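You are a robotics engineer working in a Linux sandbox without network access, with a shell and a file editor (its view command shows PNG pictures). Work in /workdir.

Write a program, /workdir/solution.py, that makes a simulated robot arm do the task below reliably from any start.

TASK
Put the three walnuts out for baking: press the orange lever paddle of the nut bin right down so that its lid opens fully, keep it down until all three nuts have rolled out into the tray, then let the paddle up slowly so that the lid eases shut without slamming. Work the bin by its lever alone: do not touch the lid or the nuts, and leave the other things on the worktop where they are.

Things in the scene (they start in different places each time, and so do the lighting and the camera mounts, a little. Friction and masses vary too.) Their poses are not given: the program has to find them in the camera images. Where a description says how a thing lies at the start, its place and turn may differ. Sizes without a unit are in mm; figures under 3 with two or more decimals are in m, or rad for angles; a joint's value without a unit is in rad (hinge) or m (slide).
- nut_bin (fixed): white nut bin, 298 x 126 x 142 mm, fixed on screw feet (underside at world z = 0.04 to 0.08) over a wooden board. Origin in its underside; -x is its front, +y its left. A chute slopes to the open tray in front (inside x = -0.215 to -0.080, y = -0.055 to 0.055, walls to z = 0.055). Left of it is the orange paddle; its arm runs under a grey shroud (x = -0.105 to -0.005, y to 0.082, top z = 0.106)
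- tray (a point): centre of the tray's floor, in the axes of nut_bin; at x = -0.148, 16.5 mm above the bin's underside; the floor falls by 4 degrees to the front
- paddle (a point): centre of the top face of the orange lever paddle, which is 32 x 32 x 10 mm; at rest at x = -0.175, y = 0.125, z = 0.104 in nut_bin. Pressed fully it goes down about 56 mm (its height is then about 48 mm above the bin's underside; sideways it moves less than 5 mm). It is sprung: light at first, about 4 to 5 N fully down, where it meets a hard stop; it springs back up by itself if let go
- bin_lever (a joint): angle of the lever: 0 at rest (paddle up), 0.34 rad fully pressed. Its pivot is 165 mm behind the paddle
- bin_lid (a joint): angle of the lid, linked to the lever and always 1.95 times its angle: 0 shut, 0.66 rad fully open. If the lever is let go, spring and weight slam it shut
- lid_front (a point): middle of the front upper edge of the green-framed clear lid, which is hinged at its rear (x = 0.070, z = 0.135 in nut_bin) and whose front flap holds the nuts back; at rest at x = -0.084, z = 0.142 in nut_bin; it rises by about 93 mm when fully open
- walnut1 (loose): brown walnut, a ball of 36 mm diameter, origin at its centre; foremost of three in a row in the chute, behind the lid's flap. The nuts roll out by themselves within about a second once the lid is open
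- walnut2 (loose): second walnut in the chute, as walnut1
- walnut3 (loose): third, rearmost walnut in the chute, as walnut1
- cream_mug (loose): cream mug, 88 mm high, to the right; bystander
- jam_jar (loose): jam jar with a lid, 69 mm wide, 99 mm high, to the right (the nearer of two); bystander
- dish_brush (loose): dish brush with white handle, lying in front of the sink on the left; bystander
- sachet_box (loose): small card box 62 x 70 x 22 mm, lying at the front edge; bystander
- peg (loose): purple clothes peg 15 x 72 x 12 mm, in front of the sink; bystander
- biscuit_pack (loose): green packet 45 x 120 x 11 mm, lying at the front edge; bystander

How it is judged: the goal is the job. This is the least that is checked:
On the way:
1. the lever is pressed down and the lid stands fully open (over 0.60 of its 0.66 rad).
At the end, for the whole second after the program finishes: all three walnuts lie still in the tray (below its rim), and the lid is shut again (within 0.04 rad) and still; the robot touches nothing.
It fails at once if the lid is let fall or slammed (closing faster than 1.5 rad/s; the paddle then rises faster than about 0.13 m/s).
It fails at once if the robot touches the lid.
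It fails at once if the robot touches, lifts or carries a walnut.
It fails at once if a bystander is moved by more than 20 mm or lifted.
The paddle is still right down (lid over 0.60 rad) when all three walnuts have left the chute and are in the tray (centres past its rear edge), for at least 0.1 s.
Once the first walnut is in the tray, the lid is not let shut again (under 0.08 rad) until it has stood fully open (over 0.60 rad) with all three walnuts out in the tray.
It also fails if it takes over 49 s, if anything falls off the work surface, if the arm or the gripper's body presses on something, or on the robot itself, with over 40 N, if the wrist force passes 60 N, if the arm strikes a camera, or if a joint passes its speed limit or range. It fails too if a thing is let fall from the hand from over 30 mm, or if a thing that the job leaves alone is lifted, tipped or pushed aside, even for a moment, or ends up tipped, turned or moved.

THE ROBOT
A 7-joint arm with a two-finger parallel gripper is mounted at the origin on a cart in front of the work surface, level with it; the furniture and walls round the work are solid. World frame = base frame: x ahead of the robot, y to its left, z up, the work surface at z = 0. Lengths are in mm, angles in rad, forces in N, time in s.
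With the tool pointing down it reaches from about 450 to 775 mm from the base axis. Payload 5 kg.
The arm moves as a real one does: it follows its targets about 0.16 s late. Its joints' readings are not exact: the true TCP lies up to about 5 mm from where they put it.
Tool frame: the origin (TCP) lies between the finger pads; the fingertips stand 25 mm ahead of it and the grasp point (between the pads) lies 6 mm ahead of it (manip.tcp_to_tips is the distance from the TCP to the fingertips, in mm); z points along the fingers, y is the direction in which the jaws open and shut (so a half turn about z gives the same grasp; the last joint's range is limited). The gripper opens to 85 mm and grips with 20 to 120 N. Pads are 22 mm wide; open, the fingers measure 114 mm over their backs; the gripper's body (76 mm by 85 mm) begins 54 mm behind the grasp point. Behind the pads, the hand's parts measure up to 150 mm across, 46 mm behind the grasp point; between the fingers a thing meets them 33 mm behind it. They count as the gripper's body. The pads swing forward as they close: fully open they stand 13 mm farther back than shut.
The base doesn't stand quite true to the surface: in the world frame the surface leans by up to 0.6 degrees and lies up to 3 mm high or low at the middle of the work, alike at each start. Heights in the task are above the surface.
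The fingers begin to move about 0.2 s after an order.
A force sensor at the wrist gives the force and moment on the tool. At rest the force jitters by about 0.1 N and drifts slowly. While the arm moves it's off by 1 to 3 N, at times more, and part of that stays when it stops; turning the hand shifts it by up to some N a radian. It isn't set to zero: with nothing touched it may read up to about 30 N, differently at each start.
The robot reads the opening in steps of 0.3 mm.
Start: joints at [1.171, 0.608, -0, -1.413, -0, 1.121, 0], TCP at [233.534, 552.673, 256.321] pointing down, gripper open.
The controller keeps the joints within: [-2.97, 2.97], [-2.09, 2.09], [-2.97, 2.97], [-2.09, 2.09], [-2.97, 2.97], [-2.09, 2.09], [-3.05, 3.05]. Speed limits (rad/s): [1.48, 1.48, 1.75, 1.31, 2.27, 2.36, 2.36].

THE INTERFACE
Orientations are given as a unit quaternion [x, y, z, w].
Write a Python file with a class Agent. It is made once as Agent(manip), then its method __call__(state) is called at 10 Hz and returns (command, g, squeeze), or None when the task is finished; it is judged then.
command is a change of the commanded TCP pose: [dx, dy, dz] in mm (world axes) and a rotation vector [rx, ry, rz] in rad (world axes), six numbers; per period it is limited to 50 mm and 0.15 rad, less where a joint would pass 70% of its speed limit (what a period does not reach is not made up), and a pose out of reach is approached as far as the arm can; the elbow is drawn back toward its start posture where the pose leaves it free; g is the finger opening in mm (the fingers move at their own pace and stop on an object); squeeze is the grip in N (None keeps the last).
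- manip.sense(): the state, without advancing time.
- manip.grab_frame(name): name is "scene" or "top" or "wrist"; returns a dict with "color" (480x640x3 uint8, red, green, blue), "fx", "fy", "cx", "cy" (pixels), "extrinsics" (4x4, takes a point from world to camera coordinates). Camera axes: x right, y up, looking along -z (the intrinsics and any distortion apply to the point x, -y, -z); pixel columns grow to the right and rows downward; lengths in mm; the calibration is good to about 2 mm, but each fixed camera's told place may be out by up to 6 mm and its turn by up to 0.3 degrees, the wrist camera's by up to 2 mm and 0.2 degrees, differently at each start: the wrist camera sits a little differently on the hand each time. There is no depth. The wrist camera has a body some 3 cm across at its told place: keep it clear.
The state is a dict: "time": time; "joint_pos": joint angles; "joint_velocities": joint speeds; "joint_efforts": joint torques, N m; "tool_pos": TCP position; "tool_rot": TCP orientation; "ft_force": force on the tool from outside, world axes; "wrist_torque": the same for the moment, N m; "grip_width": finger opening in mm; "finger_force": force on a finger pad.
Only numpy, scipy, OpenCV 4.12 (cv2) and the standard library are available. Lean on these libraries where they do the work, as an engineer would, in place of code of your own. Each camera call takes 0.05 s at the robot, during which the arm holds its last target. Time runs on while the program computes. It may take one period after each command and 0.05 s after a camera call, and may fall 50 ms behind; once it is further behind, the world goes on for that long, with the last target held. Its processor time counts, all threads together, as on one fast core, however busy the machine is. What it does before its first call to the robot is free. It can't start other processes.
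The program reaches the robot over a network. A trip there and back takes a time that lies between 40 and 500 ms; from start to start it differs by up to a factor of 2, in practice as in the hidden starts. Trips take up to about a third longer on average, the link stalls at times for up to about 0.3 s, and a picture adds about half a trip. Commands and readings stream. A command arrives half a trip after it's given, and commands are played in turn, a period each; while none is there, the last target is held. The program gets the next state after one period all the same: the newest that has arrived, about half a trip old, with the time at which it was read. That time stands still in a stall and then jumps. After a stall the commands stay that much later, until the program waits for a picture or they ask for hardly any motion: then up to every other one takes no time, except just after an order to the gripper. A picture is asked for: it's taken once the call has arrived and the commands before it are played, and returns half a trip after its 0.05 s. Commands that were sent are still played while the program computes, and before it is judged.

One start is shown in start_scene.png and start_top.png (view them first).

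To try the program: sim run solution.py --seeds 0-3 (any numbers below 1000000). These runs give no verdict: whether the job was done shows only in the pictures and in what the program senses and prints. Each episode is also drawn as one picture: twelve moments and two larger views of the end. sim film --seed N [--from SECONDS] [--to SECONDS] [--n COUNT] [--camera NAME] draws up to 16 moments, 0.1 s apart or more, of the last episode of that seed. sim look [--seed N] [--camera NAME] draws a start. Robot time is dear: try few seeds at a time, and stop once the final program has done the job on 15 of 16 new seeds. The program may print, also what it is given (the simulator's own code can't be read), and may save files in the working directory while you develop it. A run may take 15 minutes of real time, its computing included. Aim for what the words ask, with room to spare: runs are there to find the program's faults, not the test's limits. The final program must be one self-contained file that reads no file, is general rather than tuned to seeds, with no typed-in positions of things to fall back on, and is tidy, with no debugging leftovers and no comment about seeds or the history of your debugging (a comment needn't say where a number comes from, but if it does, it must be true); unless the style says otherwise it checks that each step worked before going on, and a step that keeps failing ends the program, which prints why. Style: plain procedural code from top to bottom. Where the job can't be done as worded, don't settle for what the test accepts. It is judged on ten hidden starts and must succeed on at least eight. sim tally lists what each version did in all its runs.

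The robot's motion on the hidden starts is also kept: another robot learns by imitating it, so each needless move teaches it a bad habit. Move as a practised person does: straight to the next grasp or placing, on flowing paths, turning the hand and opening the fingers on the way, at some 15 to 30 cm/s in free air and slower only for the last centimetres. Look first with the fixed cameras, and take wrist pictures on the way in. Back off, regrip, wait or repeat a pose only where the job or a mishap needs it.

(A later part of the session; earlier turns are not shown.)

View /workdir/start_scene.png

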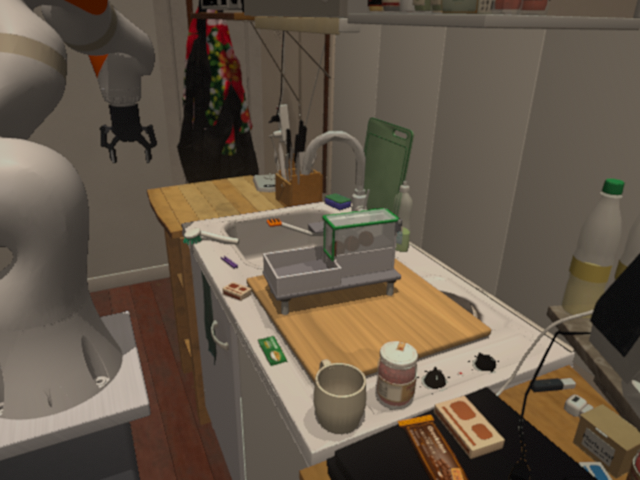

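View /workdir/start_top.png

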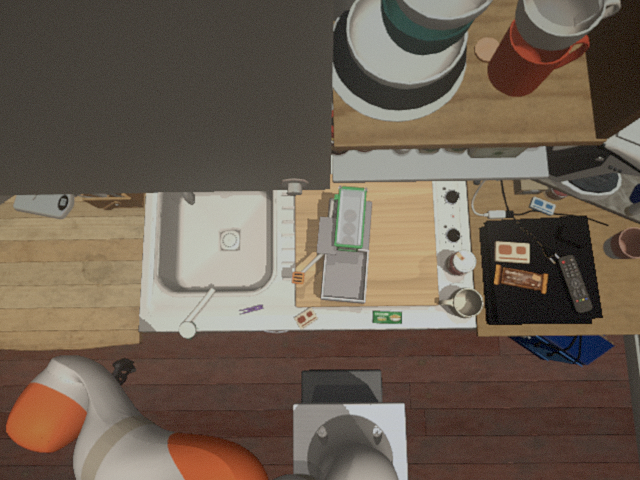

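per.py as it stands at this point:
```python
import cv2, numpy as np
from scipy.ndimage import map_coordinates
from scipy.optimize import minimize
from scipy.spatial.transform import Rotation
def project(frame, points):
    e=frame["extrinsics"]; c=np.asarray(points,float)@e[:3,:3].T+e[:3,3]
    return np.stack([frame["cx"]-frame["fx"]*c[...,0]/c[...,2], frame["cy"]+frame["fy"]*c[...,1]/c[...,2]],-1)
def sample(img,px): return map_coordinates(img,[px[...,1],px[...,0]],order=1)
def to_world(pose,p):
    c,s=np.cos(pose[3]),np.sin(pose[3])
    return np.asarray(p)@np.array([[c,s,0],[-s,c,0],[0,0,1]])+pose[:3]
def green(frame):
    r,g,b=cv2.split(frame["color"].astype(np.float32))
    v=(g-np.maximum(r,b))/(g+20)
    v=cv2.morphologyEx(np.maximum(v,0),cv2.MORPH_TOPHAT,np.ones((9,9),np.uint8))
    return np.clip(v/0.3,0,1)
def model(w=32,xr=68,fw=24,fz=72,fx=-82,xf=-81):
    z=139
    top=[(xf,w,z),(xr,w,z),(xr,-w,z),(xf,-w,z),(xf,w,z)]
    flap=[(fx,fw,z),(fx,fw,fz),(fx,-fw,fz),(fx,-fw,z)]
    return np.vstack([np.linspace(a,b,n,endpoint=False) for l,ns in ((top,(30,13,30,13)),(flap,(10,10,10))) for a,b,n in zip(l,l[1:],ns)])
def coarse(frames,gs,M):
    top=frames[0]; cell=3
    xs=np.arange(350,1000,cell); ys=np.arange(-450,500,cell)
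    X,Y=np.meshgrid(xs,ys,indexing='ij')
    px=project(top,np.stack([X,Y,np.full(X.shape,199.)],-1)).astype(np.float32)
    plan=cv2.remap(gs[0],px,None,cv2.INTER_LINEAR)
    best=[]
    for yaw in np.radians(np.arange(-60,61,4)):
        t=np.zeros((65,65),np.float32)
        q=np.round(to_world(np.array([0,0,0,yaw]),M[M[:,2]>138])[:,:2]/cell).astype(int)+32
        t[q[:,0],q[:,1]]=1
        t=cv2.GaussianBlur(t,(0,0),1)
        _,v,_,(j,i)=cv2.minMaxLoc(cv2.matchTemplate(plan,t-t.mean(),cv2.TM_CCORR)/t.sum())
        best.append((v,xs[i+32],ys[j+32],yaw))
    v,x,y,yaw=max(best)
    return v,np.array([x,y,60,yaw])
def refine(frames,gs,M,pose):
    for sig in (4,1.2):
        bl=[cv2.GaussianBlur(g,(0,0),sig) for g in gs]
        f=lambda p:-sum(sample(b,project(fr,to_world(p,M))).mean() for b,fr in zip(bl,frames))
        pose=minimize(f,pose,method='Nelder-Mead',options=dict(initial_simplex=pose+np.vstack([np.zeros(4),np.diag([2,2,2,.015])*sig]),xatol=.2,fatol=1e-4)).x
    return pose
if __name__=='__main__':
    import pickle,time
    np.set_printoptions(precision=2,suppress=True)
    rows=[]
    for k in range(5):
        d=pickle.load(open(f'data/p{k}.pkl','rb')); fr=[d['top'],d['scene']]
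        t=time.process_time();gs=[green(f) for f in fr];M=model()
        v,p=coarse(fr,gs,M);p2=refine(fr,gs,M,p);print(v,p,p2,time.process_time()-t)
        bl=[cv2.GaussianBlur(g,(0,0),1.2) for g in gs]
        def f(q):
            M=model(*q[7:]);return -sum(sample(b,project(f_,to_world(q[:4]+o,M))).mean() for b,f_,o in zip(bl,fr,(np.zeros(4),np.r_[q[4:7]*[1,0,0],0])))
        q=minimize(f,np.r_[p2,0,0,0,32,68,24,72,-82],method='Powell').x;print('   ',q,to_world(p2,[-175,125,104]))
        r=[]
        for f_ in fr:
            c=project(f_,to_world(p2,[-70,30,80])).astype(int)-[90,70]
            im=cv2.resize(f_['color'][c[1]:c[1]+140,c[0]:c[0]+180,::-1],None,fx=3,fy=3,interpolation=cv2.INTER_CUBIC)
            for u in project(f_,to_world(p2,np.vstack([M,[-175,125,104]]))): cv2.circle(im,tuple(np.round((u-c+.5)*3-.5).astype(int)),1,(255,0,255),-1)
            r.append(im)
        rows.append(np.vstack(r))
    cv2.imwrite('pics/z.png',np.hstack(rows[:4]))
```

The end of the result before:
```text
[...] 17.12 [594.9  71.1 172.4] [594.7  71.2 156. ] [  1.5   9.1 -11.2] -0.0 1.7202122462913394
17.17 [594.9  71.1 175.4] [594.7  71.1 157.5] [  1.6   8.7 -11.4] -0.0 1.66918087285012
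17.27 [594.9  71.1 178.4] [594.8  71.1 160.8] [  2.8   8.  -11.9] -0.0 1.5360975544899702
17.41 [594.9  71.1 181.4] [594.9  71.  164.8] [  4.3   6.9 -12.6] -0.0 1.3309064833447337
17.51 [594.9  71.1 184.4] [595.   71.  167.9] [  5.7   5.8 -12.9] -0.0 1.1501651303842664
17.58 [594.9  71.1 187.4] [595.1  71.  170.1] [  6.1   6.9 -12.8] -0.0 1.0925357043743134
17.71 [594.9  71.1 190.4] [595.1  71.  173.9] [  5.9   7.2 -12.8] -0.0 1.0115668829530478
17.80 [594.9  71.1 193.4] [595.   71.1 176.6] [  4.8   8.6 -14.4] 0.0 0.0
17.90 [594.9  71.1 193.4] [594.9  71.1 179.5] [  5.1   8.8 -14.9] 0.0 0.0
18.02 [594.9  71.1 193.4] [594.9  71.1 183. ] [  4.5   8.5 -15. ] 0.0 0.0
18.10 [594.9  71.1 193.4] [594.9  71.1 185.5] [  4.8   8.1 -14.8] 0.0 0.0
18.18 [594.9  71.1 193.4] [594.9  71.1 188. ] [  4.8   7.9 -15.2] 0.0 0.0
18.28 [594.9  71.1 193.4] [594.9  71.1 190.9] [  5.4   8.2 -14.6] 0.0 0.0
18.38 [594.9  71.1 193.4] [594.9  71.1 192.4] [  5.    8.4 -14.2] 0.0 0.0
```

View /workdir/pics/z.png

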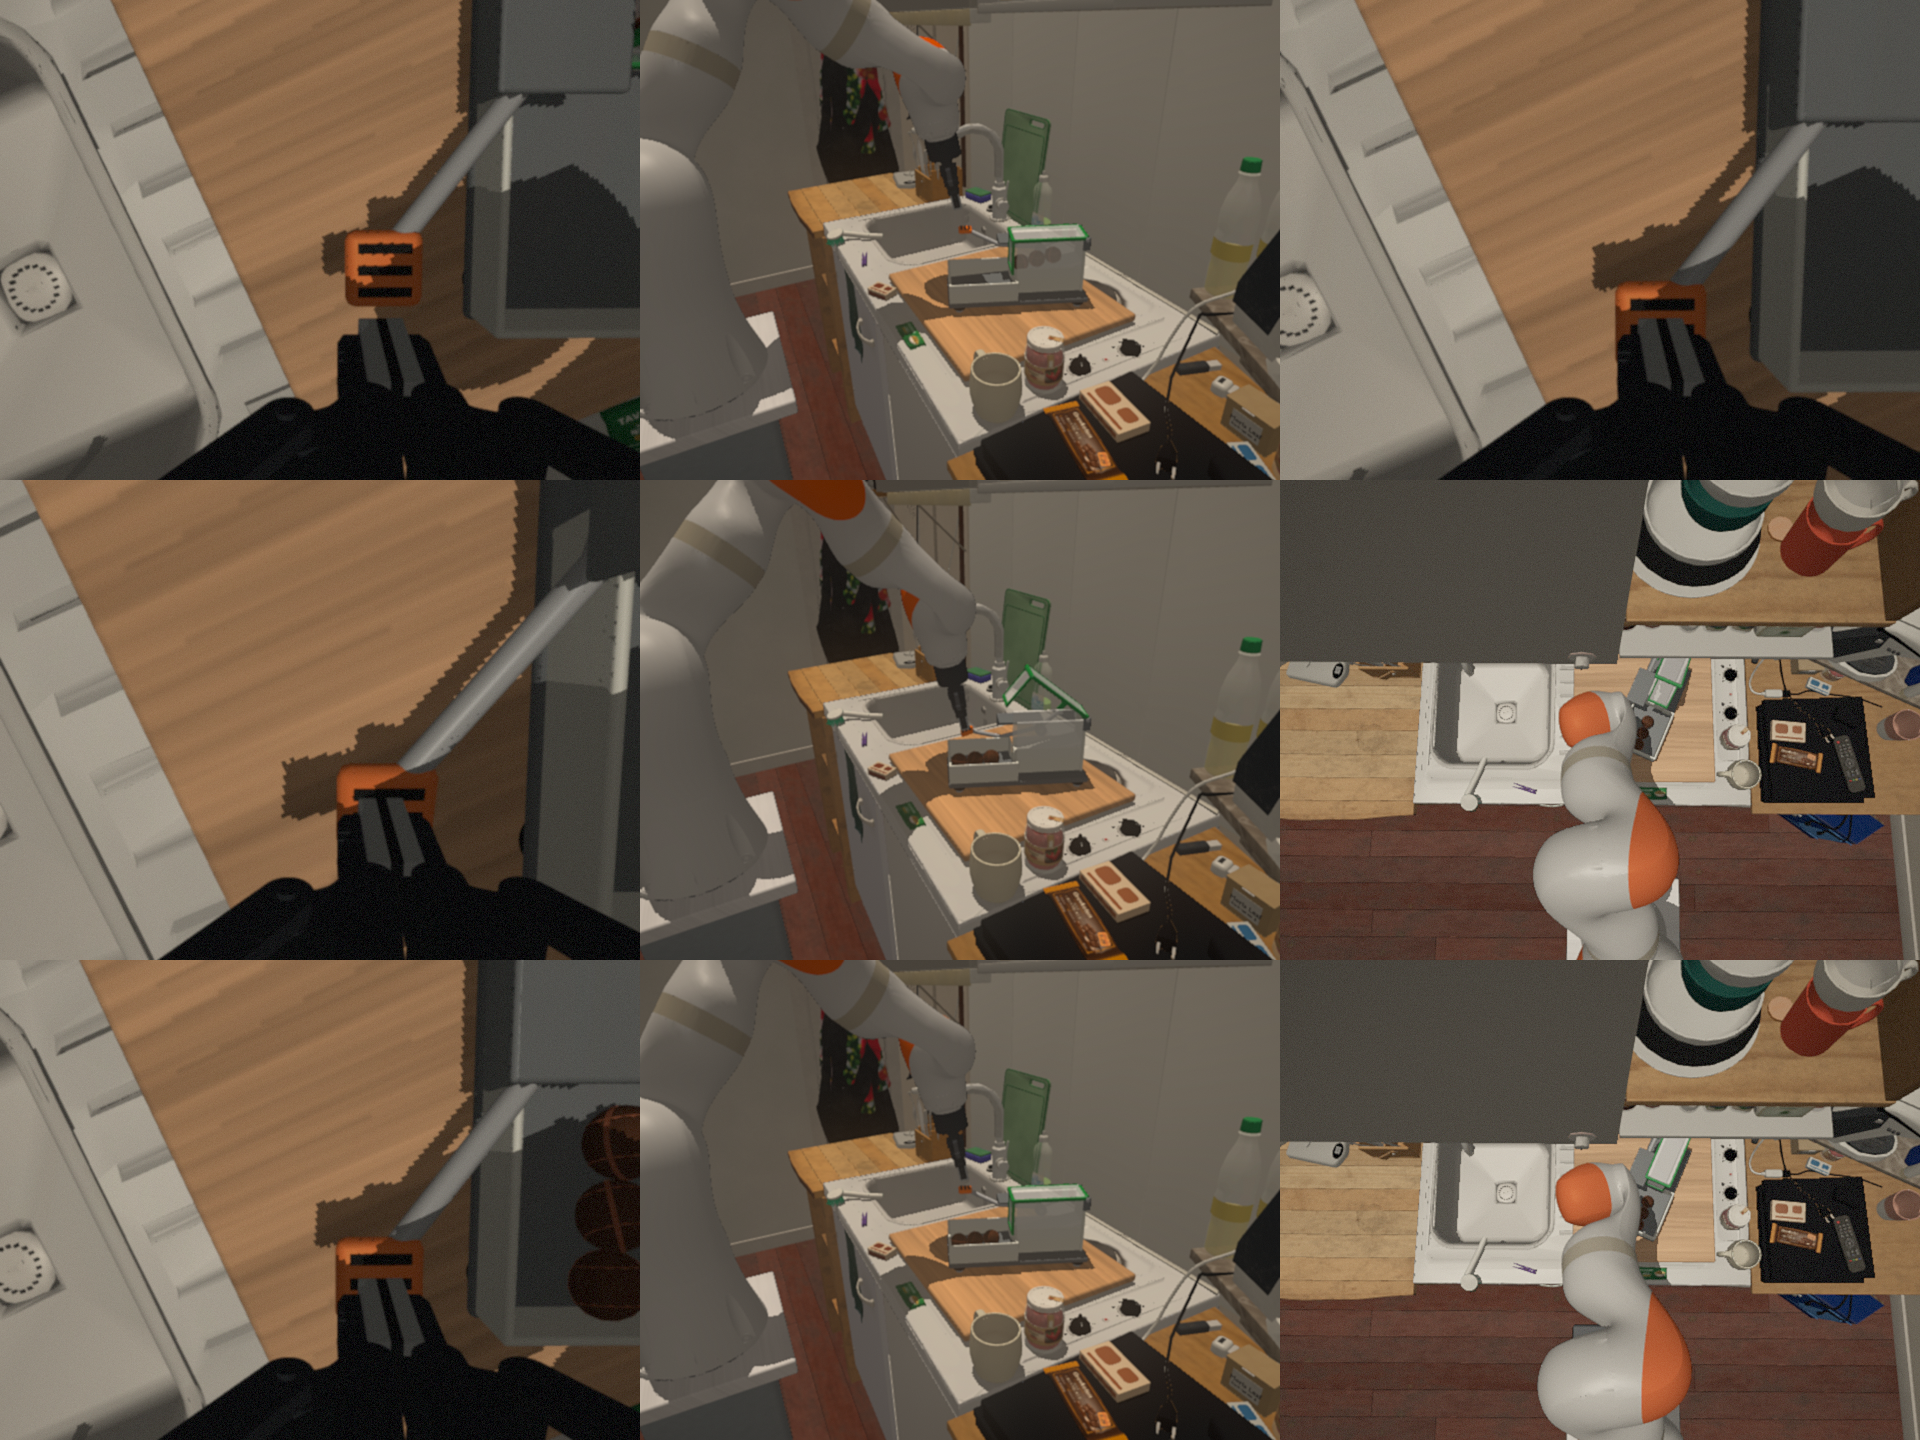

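```bash
cd /workdir; cat > t.py <<'E'
import pickle,numpy as np,cv2
from per import *
np.set_printoptions(precision=1,suppress=True,linewidth=200)
D=pickle.load(open('data/e0.pkl','rb'));pose=D['pose']
def rect(f,pts):
    return cv2.remap(f['color'],project(f,pts).astype(np.float32),None,cv2.INTER_LINEAR)
u=np.arange(-25,25.01,.1);X,Y=np.meshgrid(-u,-u,indexing='ij')
a=rect(D['pics'][0][1]['wrist'],to_world(pose,np.stack([X-175,Y+125,0*X+104],-1)))
f=a.astype(float);c=(f[...,0]-f[...,2])/(f[...,0]+f[...,2]+30)
for p in (c[:,230:270].mean(1),c[240:255].mean(0),c[195:205].mean(0)):
    print([round(u[i],1) for i in np.nonzero(np.diff(p>.33))[0]], (p[::10]*100).astype(int))
top=np.hstack([a,cv2.cvtColor((np.clip(c,0,1)*255).astype(np.uint8),8)])
rows=[]
xs=np.arange(-230,90,1.);zs=np.arange(150,0,-1.);X,Z=np.meshgrid(xs,zs)
M=model(35,73,24.3,58.5,-79)
L=[(pose,D['fr'][1]),(pose,D['pics'][3][1]['scene']),(pose,D['pics'][4][1]['scene'])]
for k in range(1,5):
    d=pickle.load(open(f'data/p{k}.pkl','rb'));fr=[d['top'],d['scene']];gs=[green(f) for f in fr]
    L.append((refine(fr[1:],gs[1:],M,refine(fr,gs,M,coarse(fr,gs,M)[1])),fr[1]))
for p,f in L:
    a=rect(f,to_world(p,np.stack([X,0*X,Z],-1)));g=cv2.GaussianBlur(a.astype(float),(0,0),2)
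    c=(g[...,0]-g[...,1])/(g[...,0]+g[...,1])
    rows.append(np.hstack([a,cv2.cvtColor(np.clip(80+c*1200,0,255).astype(np.uint8),8)]))
r=np.vstack(rows);r=cv2.resize(r,None,fx=1.5,fy=1.5);top=cv2.resize(top,(600,300));z=np.zeros((r.shape[0],600,3),np.uint8);z[:300]=top
cv2.imwrite('pics/z.png',np.hstack([r,z])[...,::-1])
E
python3 t.py
```

View /workdir/pics/z.png

```text
[np.float64(-16.0), np.float64(-9.8), np.float64(-6.5), np.float64(-0.8), np.float64(2.5), np.float64(8.0), np.float64(11.6), np.float64(16.0)] [24 24 24 24 24 24 24 23 24 30 51 53 51 51 50 43  1  3  8 47 50 51 51 51 42  2  1  5 47 51 52 51 50 35  3 -1  1 44 49 49 49 33 24 24 24 25 24 24 25 25 25]
[np.float64(-11.5), np.float64(-5.3), np.float64(16.2), np.float64(20.4)] [26 26 26 25 23 25 24 23 22 25 26 23 25 24 46 53 54 53 50 48 24 12 12 17 15 18 16 13 18 16 18 16 10 13 16 15  7  7 16 11 14 13 47 49 47 46 26 25 24 23 24]
[np.float64(-11.4), np.float64(20.5)] [26 27 23 23 23 22 24 24 23 23 22 24 22 23 46 54 53 52 50 49 50 50 50 50 50 51 50 52 51 51 53 52 53 53 53 52 52 53 53 53 53 54 54 51 52 43 24 27 23 25 25]
```

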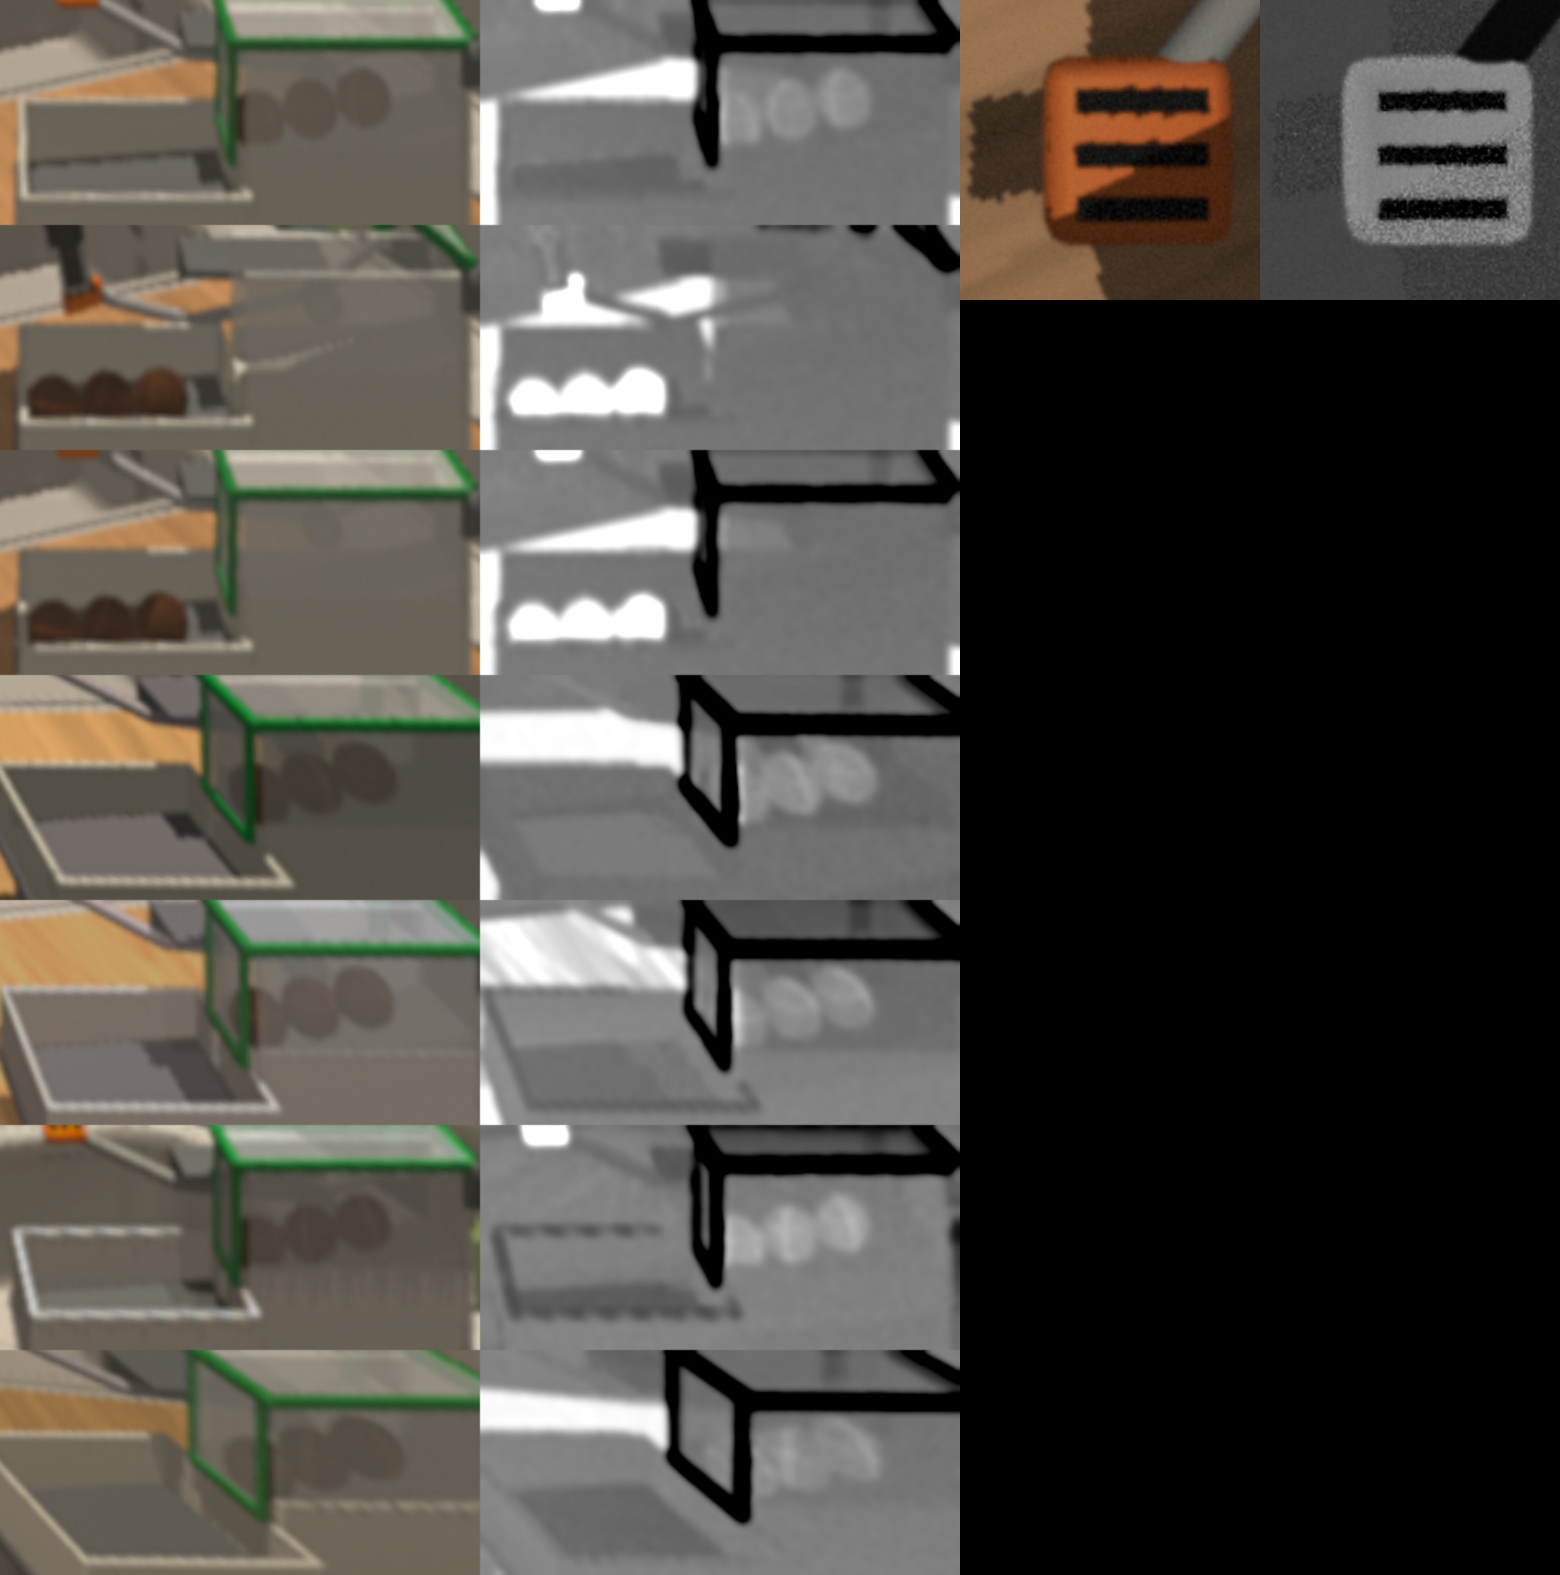

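```bash
cd /workdir; cat > solution.py <<'E'
"""Put the walnuts out: press the nut bin's paddle with the shut fingertips, hold it, ease it up.

Lengths are in mm, angles in rad, forces in N. A bin pose is (x, y, z, yaw) in the world.
The steps that move the arm are generators that yield one command per period.
"""
from types import SimpleNamespace

import cv2
import numpy as np
from scipy.interpolate import CubicHermiteSpline
from scipy.ndimage import map_coordinates
from scipy.optimize import minimize
from scipy.spatial.transform import Rotation

PERIOD = 0.1
SQUEEZE = 40.0
UP = np.array([0.0, 0.0, 1.0])
PAD_HALF_WIDTH = 11.0

# The bin, in its own axes.
UNDERSIDE_RANGE = (40.0, 80.0)
PADDLE = np.array([-175.0, 125.0, 104.0])
STROKE = 56.0
LEVER_DOWN = 0.34
LID_HINGE = np.array([70.0, 0.0, 135.0])
LID_BARS = [(-81, 35, 139), (73, 35, 139), (73, -35, 139), (-81, -35, 139), (-81, 35, 139)]
FLAP_BARS = [(-79, 24, 139), (-79, 24, 58.5), (-79, -24, 58.5), (-79, -24, 139)]
TRAY_RIM = [(-215, -55, 55), (-215, 55, 55), (-90, 55, 55), (-90, -55, 55)]
NUT_RADIUS = 18.0
RIB_PITCH, RIB_WIDTH, RIB_LENGTH = 9.0, 3.2, 22.0

# The motion.
LOOK_OFFSET = np.array([14.0, 0.0, 48.0])  # fingertips to paddle for the wrist picture, tool axes
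TRAVEL_SPEED = 280.0
PRESS_SPEED = 55.0
RELEASE_SPEED = 45.0  # the lid slams at about 130 mm/s
CLOSING_SPEED = 25.0
PRELOAD = 1.0  # the stroke is aimed this far past the expected stop
SEAT_LEAD = 2.0  # while feeling for the stop, the target stays this near to the reported position
MAX_OVERTRAVEL = 12.0

# The checks.
LID_OPEN = 0.62
LID_SHUT = 0.04
TRIES = 3
HOLD_LOOKS = 10


class StepFailed(Exception):
    """A step of the job did not work; the message says why."""


# ---------------------------------------------------------------- geometry

def to_world(pose, points):
    c, s = np.cos(pose[3]), np.sin(pose[3])
    return np.asarray(points) @ np.array([[c, s, 0], [-s, c, 0], [0, 0, 1]]) + pose[:3]


def project(frame, points):
    """Pixel (column, row) of world points."""
    extrinsics = frame["extrinsics"]
    p = points @ extrinsics[:3, :3].T + extrinsics[:3, 3]
    return np.stack([frame["cx"] - frame["fx"] * p[..., 0] / p[..., 2],
                     frame["cy"] + frame["fy"] * p[..., 1] / p[..., 2]], axis=-1)


def sample(image, frame, points):
    """Values of a one-channel image at the places where the frame shows world points."""
    pixels = project(frame, points)
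    return map_coordinates(image, [pixels[..., 1], pixels[..., 0]], order=1)


def level_grid(xs, ys, z):
    x, y = np.meshgrid(xs, ys, indexing="ij")
    return np.stack([x, y, np.full(x.shape, z)], axis=-1)


def lid_points(angle=0.0):
    """Points along the green bars of the lid and its flap, with the lid open by angle."""
    points = np.vstack([np.linspace(a, b, int(np.linalg.norm(np.subtract(b, a)) / 5), endpoint=False)
                        for bars in (LID_BARS, FLAP_BARS) for a, b in zip(bars, bars[1:])])
    return Rotation.from_euler("y", angle).apply(points - LID_HINGE) + LID_HINGE


def climb(score, start, steps):
    """The nearest maximum of score from start, and its value."""
    simplex = start + np.vstack([np.zeros(len(start)), np.diag(steps)])
    result = minimize(lambda p: -score(p), start, method="Nelder-Mead",
                      options={"initial_simplex": simplex, "xatol": 0.1, "fatol": 1e-4})
    return result.x, -result.fun


# ---------------------------------------------------------------- seeing

def green_bars(frame):
    """0 to 1 per pixel: how much it looks like a thin green bar."""
    r, g, b = cv2.split(frame["color"].astype(np.float32))
    green = np.maximum(g - np.maximum(r, b), 0) / (g + 20)
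    return np.minimum(cv2.morphologyEx(green, cv2.MORPH_TOPHAT, np.ones((9, 9), np.uint8)) / 0.3, 1)


def redness(frame):
    r, g, _ = cv2.split(frame["color"].astype(np.float32))
    return (r - g) / (r + g + 10)


def search_lid(top):
    """Rough bin pose: the best match of the lid's outline over the worktop, seen from above."""
    cell, half = 3.0, 32
    height = np.mean(UNDERSIDE_RANGE)
    xs, ys = np.arange(300, 1050, cell), np.arange(-600, 600, cell)
    plan = sample(green_bars(top), top, level_grid(xs, ys, height + LID_BARS[0][2]))
    outline = lid_points()
    outline = outline[outline[:, 2] > LID_HINGE[2]]
    matches = []
    for yaw in np.radians(np.arange(-60, 61, 4)):
        cells = np.rint(to_world([0, 0, 0, yaw], outline) / cell).astype(int) + half
        template = np.zeros((2 * half + 1, 2 * half + 1), np.float32)
        template[cells[:, 0], cells[:, 1]] = 1
        template = cv2.GaussianBlur(template / template.sum(), (0, 0), 1)
        _, score, _, (j, i) = cv2.minMaxLoc(cv2.matchTemplate(plan, template - template.mean(), cv2.TM_CCORR))
        matches.append((score, xs[i + half], ys[j + half], height, yaw))
    return np.array(max(matches)[1:])


def fit_lid(frames, pose, blurs):
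    """Refine a bin pose on the shut lid's green bars. Returns the pose and the fit's quality."""
    points = lid_points()
    greens = [green_bars(frame) for frame in frames]
    for blur in blurs:
        views = [(cv2.GaussianBlur(green, (0, 0), blur), frame) for green, frame in zip(greens, frames)]
        pose, quality = climb(lambda p: np.mean([sample(*view, to_world(p, points)) for view in views]),
                              pose, blur * np.array([2, 2, 2, 0.015]))
    return pose, quality


def lid_angle(scene, pose):
    """How far the lid stands open, or NaN if it is not seen."""
    green = cv2.GaussianBlur(green_bars(scene), (0, 0), 1.2)
    angles = np.arange(-0.05, 0.75, 0.005)
    arms = lid_points() - LID_HINGE
    points = arms @ Rotation.from_euler("y", -angles).as_matrix() + LID_HINGE
    scores = sample(green, scene, to_world(pose, points)).mean(axis=1)
    return angles[scores.argmax()] if scores.max() > 0.2 else np.nan


def chute_tint(scene, pose):
    """How much redder than the bin's wall the reddest spot of the chute is: nuts show through it."""
    red = redness(scene)
    patch = np.array([(x, 0, z) for x in range(-6, 7, 2) for z in range(-6, 7, 2)])
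    spots = np.vstack([np.linspace((-62, 0, 67), (13, 0, 81), 12), (50, 0, 75)])
    tints = np.median(sample(red, scene, to_world(pose, spots[:, None] + patch)), axis=1)
    return tints[:-1].max() - tints[-1]


def brown_in_tray(scene, pose):
    """The brown area seen inside the tray's rim, in whole nuts. The near wall hides part of them."""
    inside = np.zeros(scene["color"].shape[:2], np.uint8)
    cv2.fillConvexPoly(inside, np.rint(project(scene, to_world(pose, TRAY_RIM))).astype(np.int32), 1)
    red = redness(scene)[inside > 0]
    centre = to_world(pose, np.mean(TRAY_RIM, axis=0))
    radius = np.linalg.norm(project(scene, centre + NUT_RADIUS * UP) - project(scene, centre))
    return np.count_nonzero(red > np.percentile(red, 20) + 0.08) / (np.pi * radius ** 2)


def find_paddle(wrist, expected, yaw):
    """Centre of the paddle's top face, from its three black ribs. Returns it and the match's quality."""
    r, _, b = cv2.split(wrist["color"].astype(np.float32))
    orange = cv2.GaussianBlur((r - b) / (r + b + 30), (0, 0), 1.0)
    cell, reach = 0.5, 30.0
    span = np.arange(-14, 14 + cell, cell)
    face = level_grid(span, span, 0.0)
    off_rib = np.abs(span[:, None] - RIB_PITCH * np.array([-1, 0, 1])).min(axis=1)
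    across = np.clip((RIB_WIDTH / 2 - off_rib) / cell + 0.5, 0, 1)
    along = np.clip((RIB_LENGTH / 2 - np.abs(span)) / cell + 0.5, 0, 1)
    template = cv2.GaussianBlur((1 - np.outer(across, along)).astype(np.float32), (0, 0), 1.0)

    wide = np.arange(span[0] - reach, span[-1] + reach + cell, cell)
    plan = sample(orange, wrist, to_world([*expected, yaw], level_grid(wide, wide, 0.0)))
    _, _, _, (j, i) = cv2.minMaxLoc(cv2.matchTemplate(plan, template, cv2.TM_CCOEFF_NORMED))
    rough = to_world([*expected, yaw], [i * cell - reach, j * cell - reach, 0])

    # The pattern's size in the picture gives the height, so that is varied along the line of sight.
    sight = np.linalg.inv(wrist["extrinsics"])[:3, 3] - rough
    axes = np.array([(1, 0, 0), (0, 1, 0), sight / sight[2]])

    def match(p):
        seen = sample(orange, wrist, to_world([*(rough + p[:3] @ axes), p[3]], face))
        return cv2.matchTemplate(seen, template, cv2.TM_CCOEFF_NORMED)[0, 0]

    best, quality = climb(match, np.array([0, 0, 0, yaw]), [0.5, 0.5, 5, 0.02])
    return rough + best[:3] @ axes, quality


# ---------------------------------------------------------------- moving

def step(arm, position, turn=(0, 0, 0)):
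    """The command that takes the target to position, with the fingers shut."""
    command = np.concatenate([position - arm.target, turn])
    arm.target = position
    return command, 0.0, SQUEEZE


def wait(arm, seconds):
    for _ in range(round(seconds / PERIOD)):
        yield step(arm, arm.target)


def pace(*knots):
    """Distance covered after each period, for knots of (distance, speed) joined by even acceleration."""
    distance, speed = np.array(knots, float).T
    times = np.concatenate([[0], np.cumsum(2 * np.diff(distance) / (speed[:-1] + speed[1:]))])
    periods = int(np.ceil(times[-1] / PERIOD))
    return CubicHermiteSpline(times, distance, speed)(np.linspace(0, times[-1], periods + 1)[1:])


def travel(arm, goal, rotation):
    """Go straight to goal, turning the hand on the way."""
    start = arm.target
    length = np.linalg.norm(goal - start)
    turn = (rotation * arm.rotation.inv()).as_rotvec()
    ramp = min(80.0, 0.4 * length)
    speed = TRAVEL_SPEED * np.sqrt(ramp / 80.0)
    shares = pace((0, 0), (ramp, speed), (length - ramp, speed), (length, 0)) / length
    for share, gain in zip(shares, np.diff(shares, prepend=0)):
        yield step(arm, start + share * (goal - start), gain * turn)
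    arm.rotation = rotation


def at_stop(state, free_force):
    """True if the fingertips bear clearly more than the paddle's spring can give."""
    push = state["ft_force"][2] - free_force
    return push > 16 or (push > 8 and state["finger_force"] > 3.3)


# ---------------------------------------------------------------- the steps of the job

def locate_bin(manip):
    """The bin's pose from both fixed cameras, and the scene picture that was used."""
    for _ in range(TRIES):
        top, scene = manip.grab_frame("top"), manip.grab_frame("scene")
        pose, quality = fit_lid([top, scene], search_lid(top), (4.0, 1.2))
        if quality > 0.3 and UNDERSIDE_RANGE[0] - 20 < pose[2] < UNDERSIDE_RANGE[1] + 20:
            return pose, scene
    raise StepFailed("the bin's green lid was not found")


def locate_paddle(manip, pose):
    """The paddle's place as the wrist camera sees it, which takes out the arm's own error too."""
    expected = to_world(pose, PADDLE)
    for _ in range(TRIES):
        paddle, quality = find_paddle(manip.grab_frame("wrist"), expected, pose[3])
        if quality > 0.7 and abs(paddle[2] - expected[2]) < 18:
            return paddle
    raise StepFailed("the wrist camera did not find the paddle")


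def press(manip, arm, bottom):
    """Curve in over the paddle and push it on to its stop, which is expected with the TCP at bottom.

    Returns whether the stop was felt.
    """
    free_force = manip.sense()["ft_force"][2]
    start = arm.target
    depth = start[2] - bottom[2] + PRELOAD
    gap = depth - PRELOAD - STROKE
    sideways = (bottom - start) * (1, 1, 0)
    for down in pace((0, 0), (gap / 2, 100), (gap, PRESS_SPEED), (depth - 10, PRESS_SPEED), (depth, 0)):
        if at_stop(manip.sense(), free_force):
            break
        share = np.sin(np.pi / 2 * min(down / (0.8 * gap), 1))
        yield step(arm, start + share * sideways - down * UP)

    # Readings come late, so the target is tied to them: that bounds the force whatever the delay.
    for _ in range(round(8 / PERIOD)):
        state = manip.sense()
        height = state["tool_pos"][2]
        if at_stop(state, free_force):
            return abs(height - bottom[2]) < MAX_OVERTRAVEL
        if height < bottom[2] - MAX_OVERTRAVEL:
            break
        yield step(arm, arm.target - np.clip(arm.target[2] - height + SEAT_LEAD, 0, 0.8) * UP)
    return False


def hold(manip, arm, pose, full_tint):
    """Keep the paddle down until the nuts are out. Returns what is still wrong, or None."""
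    for look in range(HOLD_LOOKS):
        yield from wait(arm, 0.5)
        scene = manip.grab_frame("scene")
        angle = lid_angle(scene, pose)
        if not angle > LID_OPEN:
            trouble = f"the lid did not open fully ({angle:.2f} rad)"
            if look < TRIES and manip.sense()["finger_force"] < 7:
                yield step(arm, arm.target - SEAT_LEAD * UP)
        elif chute_tint(scene, pose) > 0.5 * full_tint:
            trouble = "a nut stayed in the chute"
        elif brown_in_tray(scene, pose) < 0.3:
            trouble = "no nuts were seen in the tray"
        else:
            print(f"lid open by {angle:.2f} rad, chute empty, nuts in the tray")
            return None
    return trouble


def release(arm, bottom):
    """Let the paddle up, slowest as the lid shuts, and go on until the fingers are clear of it."""
    start = arm.target
    shut = max(bottom[2] - start[2], 0) + STROKE
    for up in pace((0, 0), (6, RELEASE_SPEED), (shut - 14, RELEASE_SPEED), (shut - 3, CLOSING_SPEED),
                   (shut + 4, CLOSING_SPEED), (shut + 18, 90), (shut + 32, 0)):
        yield step(arm, start + up * UP)


def put_out_walnuts(manip):
    state = manip.sense()
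    arm = SimpleNamespace(target=np.array(state["tool_pos"]), rotation=Rotation.from_quat(state["tool_rot"]))

    # Find the bin. The later checks use its pose as the scene camera alone sees it.
    pose, scene = locate_bin(manip)
    scene_pose, _ = fit_lid([scene], pose, (1.2,))
    full_tint = chute_tint(scene, scene_pose)
    paddle = to_world(pose, PADDLE)
    print(f"bin at {pose[:3].round().tolist()}, turned by {np.degrees(pose[3]):.0f} degrees")

    # Lean the hand toward the bin's front as far as the arm's inner reach allows: that matches
    # the pressed paddle's slope and keeps the wrist out from under the wall cupboard.
    lean = np.clip((np.hypot(*paddle[:2]) - 460) / 300, 0, 0.2)
    rotation = Rotation.from_euler("ZYX", [pose[3], -lean, np.pi])
    tips = rotation.apply([0, 0, manip.tcp_to_tips])
    lookout = paddle - tips - rotation.apply(LOOK_OFFSET)

    # Go there, shutting the fingers on the way, and press.
    for _ in range(TRIES):
        yield from travel(arm, lookout, rotation)
        paddle = locate_paddle(manip, pose)
        state = manip.sense()
        if state["grip_width"] > 5:
            raise StepFailed("the fingers did not shut")
        # The pressed paddle slopes more than the fingertips, so it meets their rear edge.
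        bottom = paddle - tips + (PAD_HALF_WIDTH * np.sin(LEVER_DOWN - lean) - STROKE) * UP
        if (yield from press(manip, arm, bottom)):
            break
        yield from release(arm, bottom)
    else:
        raise StepFailed("the paddle's stop was not felt where it should be")

    # Hold it until the nuts are out. Whatever is seen, the paddle has to be let up gently.
    trouble = yield from hold(manip, arm, scene_pose, full_tint)
    yield from release(arm, bottom)
    if trouble:
        raise StepFailed(trouble)

    angle = lid_angle(manip.grab_frame("scene"), scene_pose)
    if not angle < LID_SHUT:
        raise StepFailed(f"the lid did not shut ({angle:.2f} rad)")
    print("done: the lid is shut again")


class Agent:
    def __init__(self, manip):
        self.commands = put_out_walnuts(manip)

    def __call__(self, state):
        try:
            return next(self.commands, None)
        except StepFailed as failure:
            print(f"stopped: {failure}")
            return None
E
cat > tail.py <<'E'

import pickle, os, time
_A=Agent
class M:
    def __init__(s,m,D): s.m=m;s.D=D;s.tcp_to_tips=m.tcp_to_tips
    def sense(s): return s.m.sense()
    def grab_frame(s,n):
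        f=s.m.grab_frame(n);s.D['pics'].append((n,s.m.sense(),f));return f
class Agent:
    def __init__(s,m): s.D=dict(pics=[],log=[]);s.a=_A(M(m,s.D))
    def __call__(s,st):
        c=s.a(st);fr=s.a.commands.gi_frame
        if fr: s.D['loc']={k:v for k,v in fr.f_locals.items() if isinstance(v,(np.ndarray,float,np.floating))};s.D['log'].append((fr.f_locals['arm'].target,st))
        if c is None:
            n='/workdir/data/r%.0f_%.0f.pkl'%tuple(s.D['loc']['pose'][:2]);pickle.dump(s.D,open(n,'wb'));print(n)
        return c
E
cat > t.py <<'E'
import pickle,time
from solution import *
np.set_printoptions(precision=2,suppress=True,linewidth=200)
D=pickle.load(open('data/e0.pkl','rb'))
for k in range(5):
    d=pickle.load(open(f'data/p{k}.pkl','rb'));t=time.process_time()
    p,q=fit_lid([d['top'],d['scene']],search_lid(d['top']),(4,1.2));sp,q2=fit_lid([d['scene']],p,(1.2,))
    print(p,q,sp,q2,chute_tint(d['scene'],sp),brown_in_tray(d['scene'],sp),lid_angle(d['scene'],sp),time.process_time()-t)
    if k==0:
        for i in (0,1):
            t=time.process_time();print(find_paddle(D['pics'][i][1]['wrist'],to_world(p,PADDLE),p[3]),to_world(p,PADDLE),time.process_time()-t)
        for i in (3,4):
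            s=D['pics'][i][1]['scene'];print('  ',chute_tint(s,sp),brown_in_tray(s,sp),lid_angle(s,sp))
E
python3 t.py
```

```text
[ 709.13 -116.01   46.28   -0.42] 0.5645954012870789 [ 704.09 -123.96   50.34   -0.43] 0.6382588148117065 0.030831484 0.07091549637964678 -0.005000000000000025 0.08387990099999998
(array([596.23,  64.37, 149.13]), np.float64(0.9895410537719727)) [600.09  69.35 150.28] 0.03139055299999982
(array([596.27,  64.36, 149.29]), np.float64(0.9888179898262024)) [600.09  69.35 150.28] 0.03809667800000005
   0.0037493668 2.7184273612197933 0.6849999999999996
   0.0044680275 2.7066081118231855 -2.7755575615628914e-17
[ 646.84 -151.9    73.46   -0.03] 0.6360287666320801 [ 641.4  -155.7    76.05   -0.01] 0.7580012679100037 0.03774088 0.0 -2.7755575615628914e-17 0.08045306600000002
[ 685.75 -162.87   61.45   -0.16] 0.5875893235206604 [ 682.31 -166.84   64.01   -0.15] 0.718242347240448 0.047971666 0.0 -2.7755575615628914e-17 0.07794082999999996
[695.94  17.09  70.96  -0.27] 0.5908212065696716 [691.43  11.13  73.83  -0.27] 0.6802616715431213 0.034952138 0.0 -2.7755575615628914e-17 0.08328227199999994
[676.25 -96.31  71.07   0.17] 0.6494613885879517 [675.53 -95.78  70.86   0.19] 0.6906673312187195 0.028010761 0.0 -0.005000000000000025 0.08130527799999987
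```

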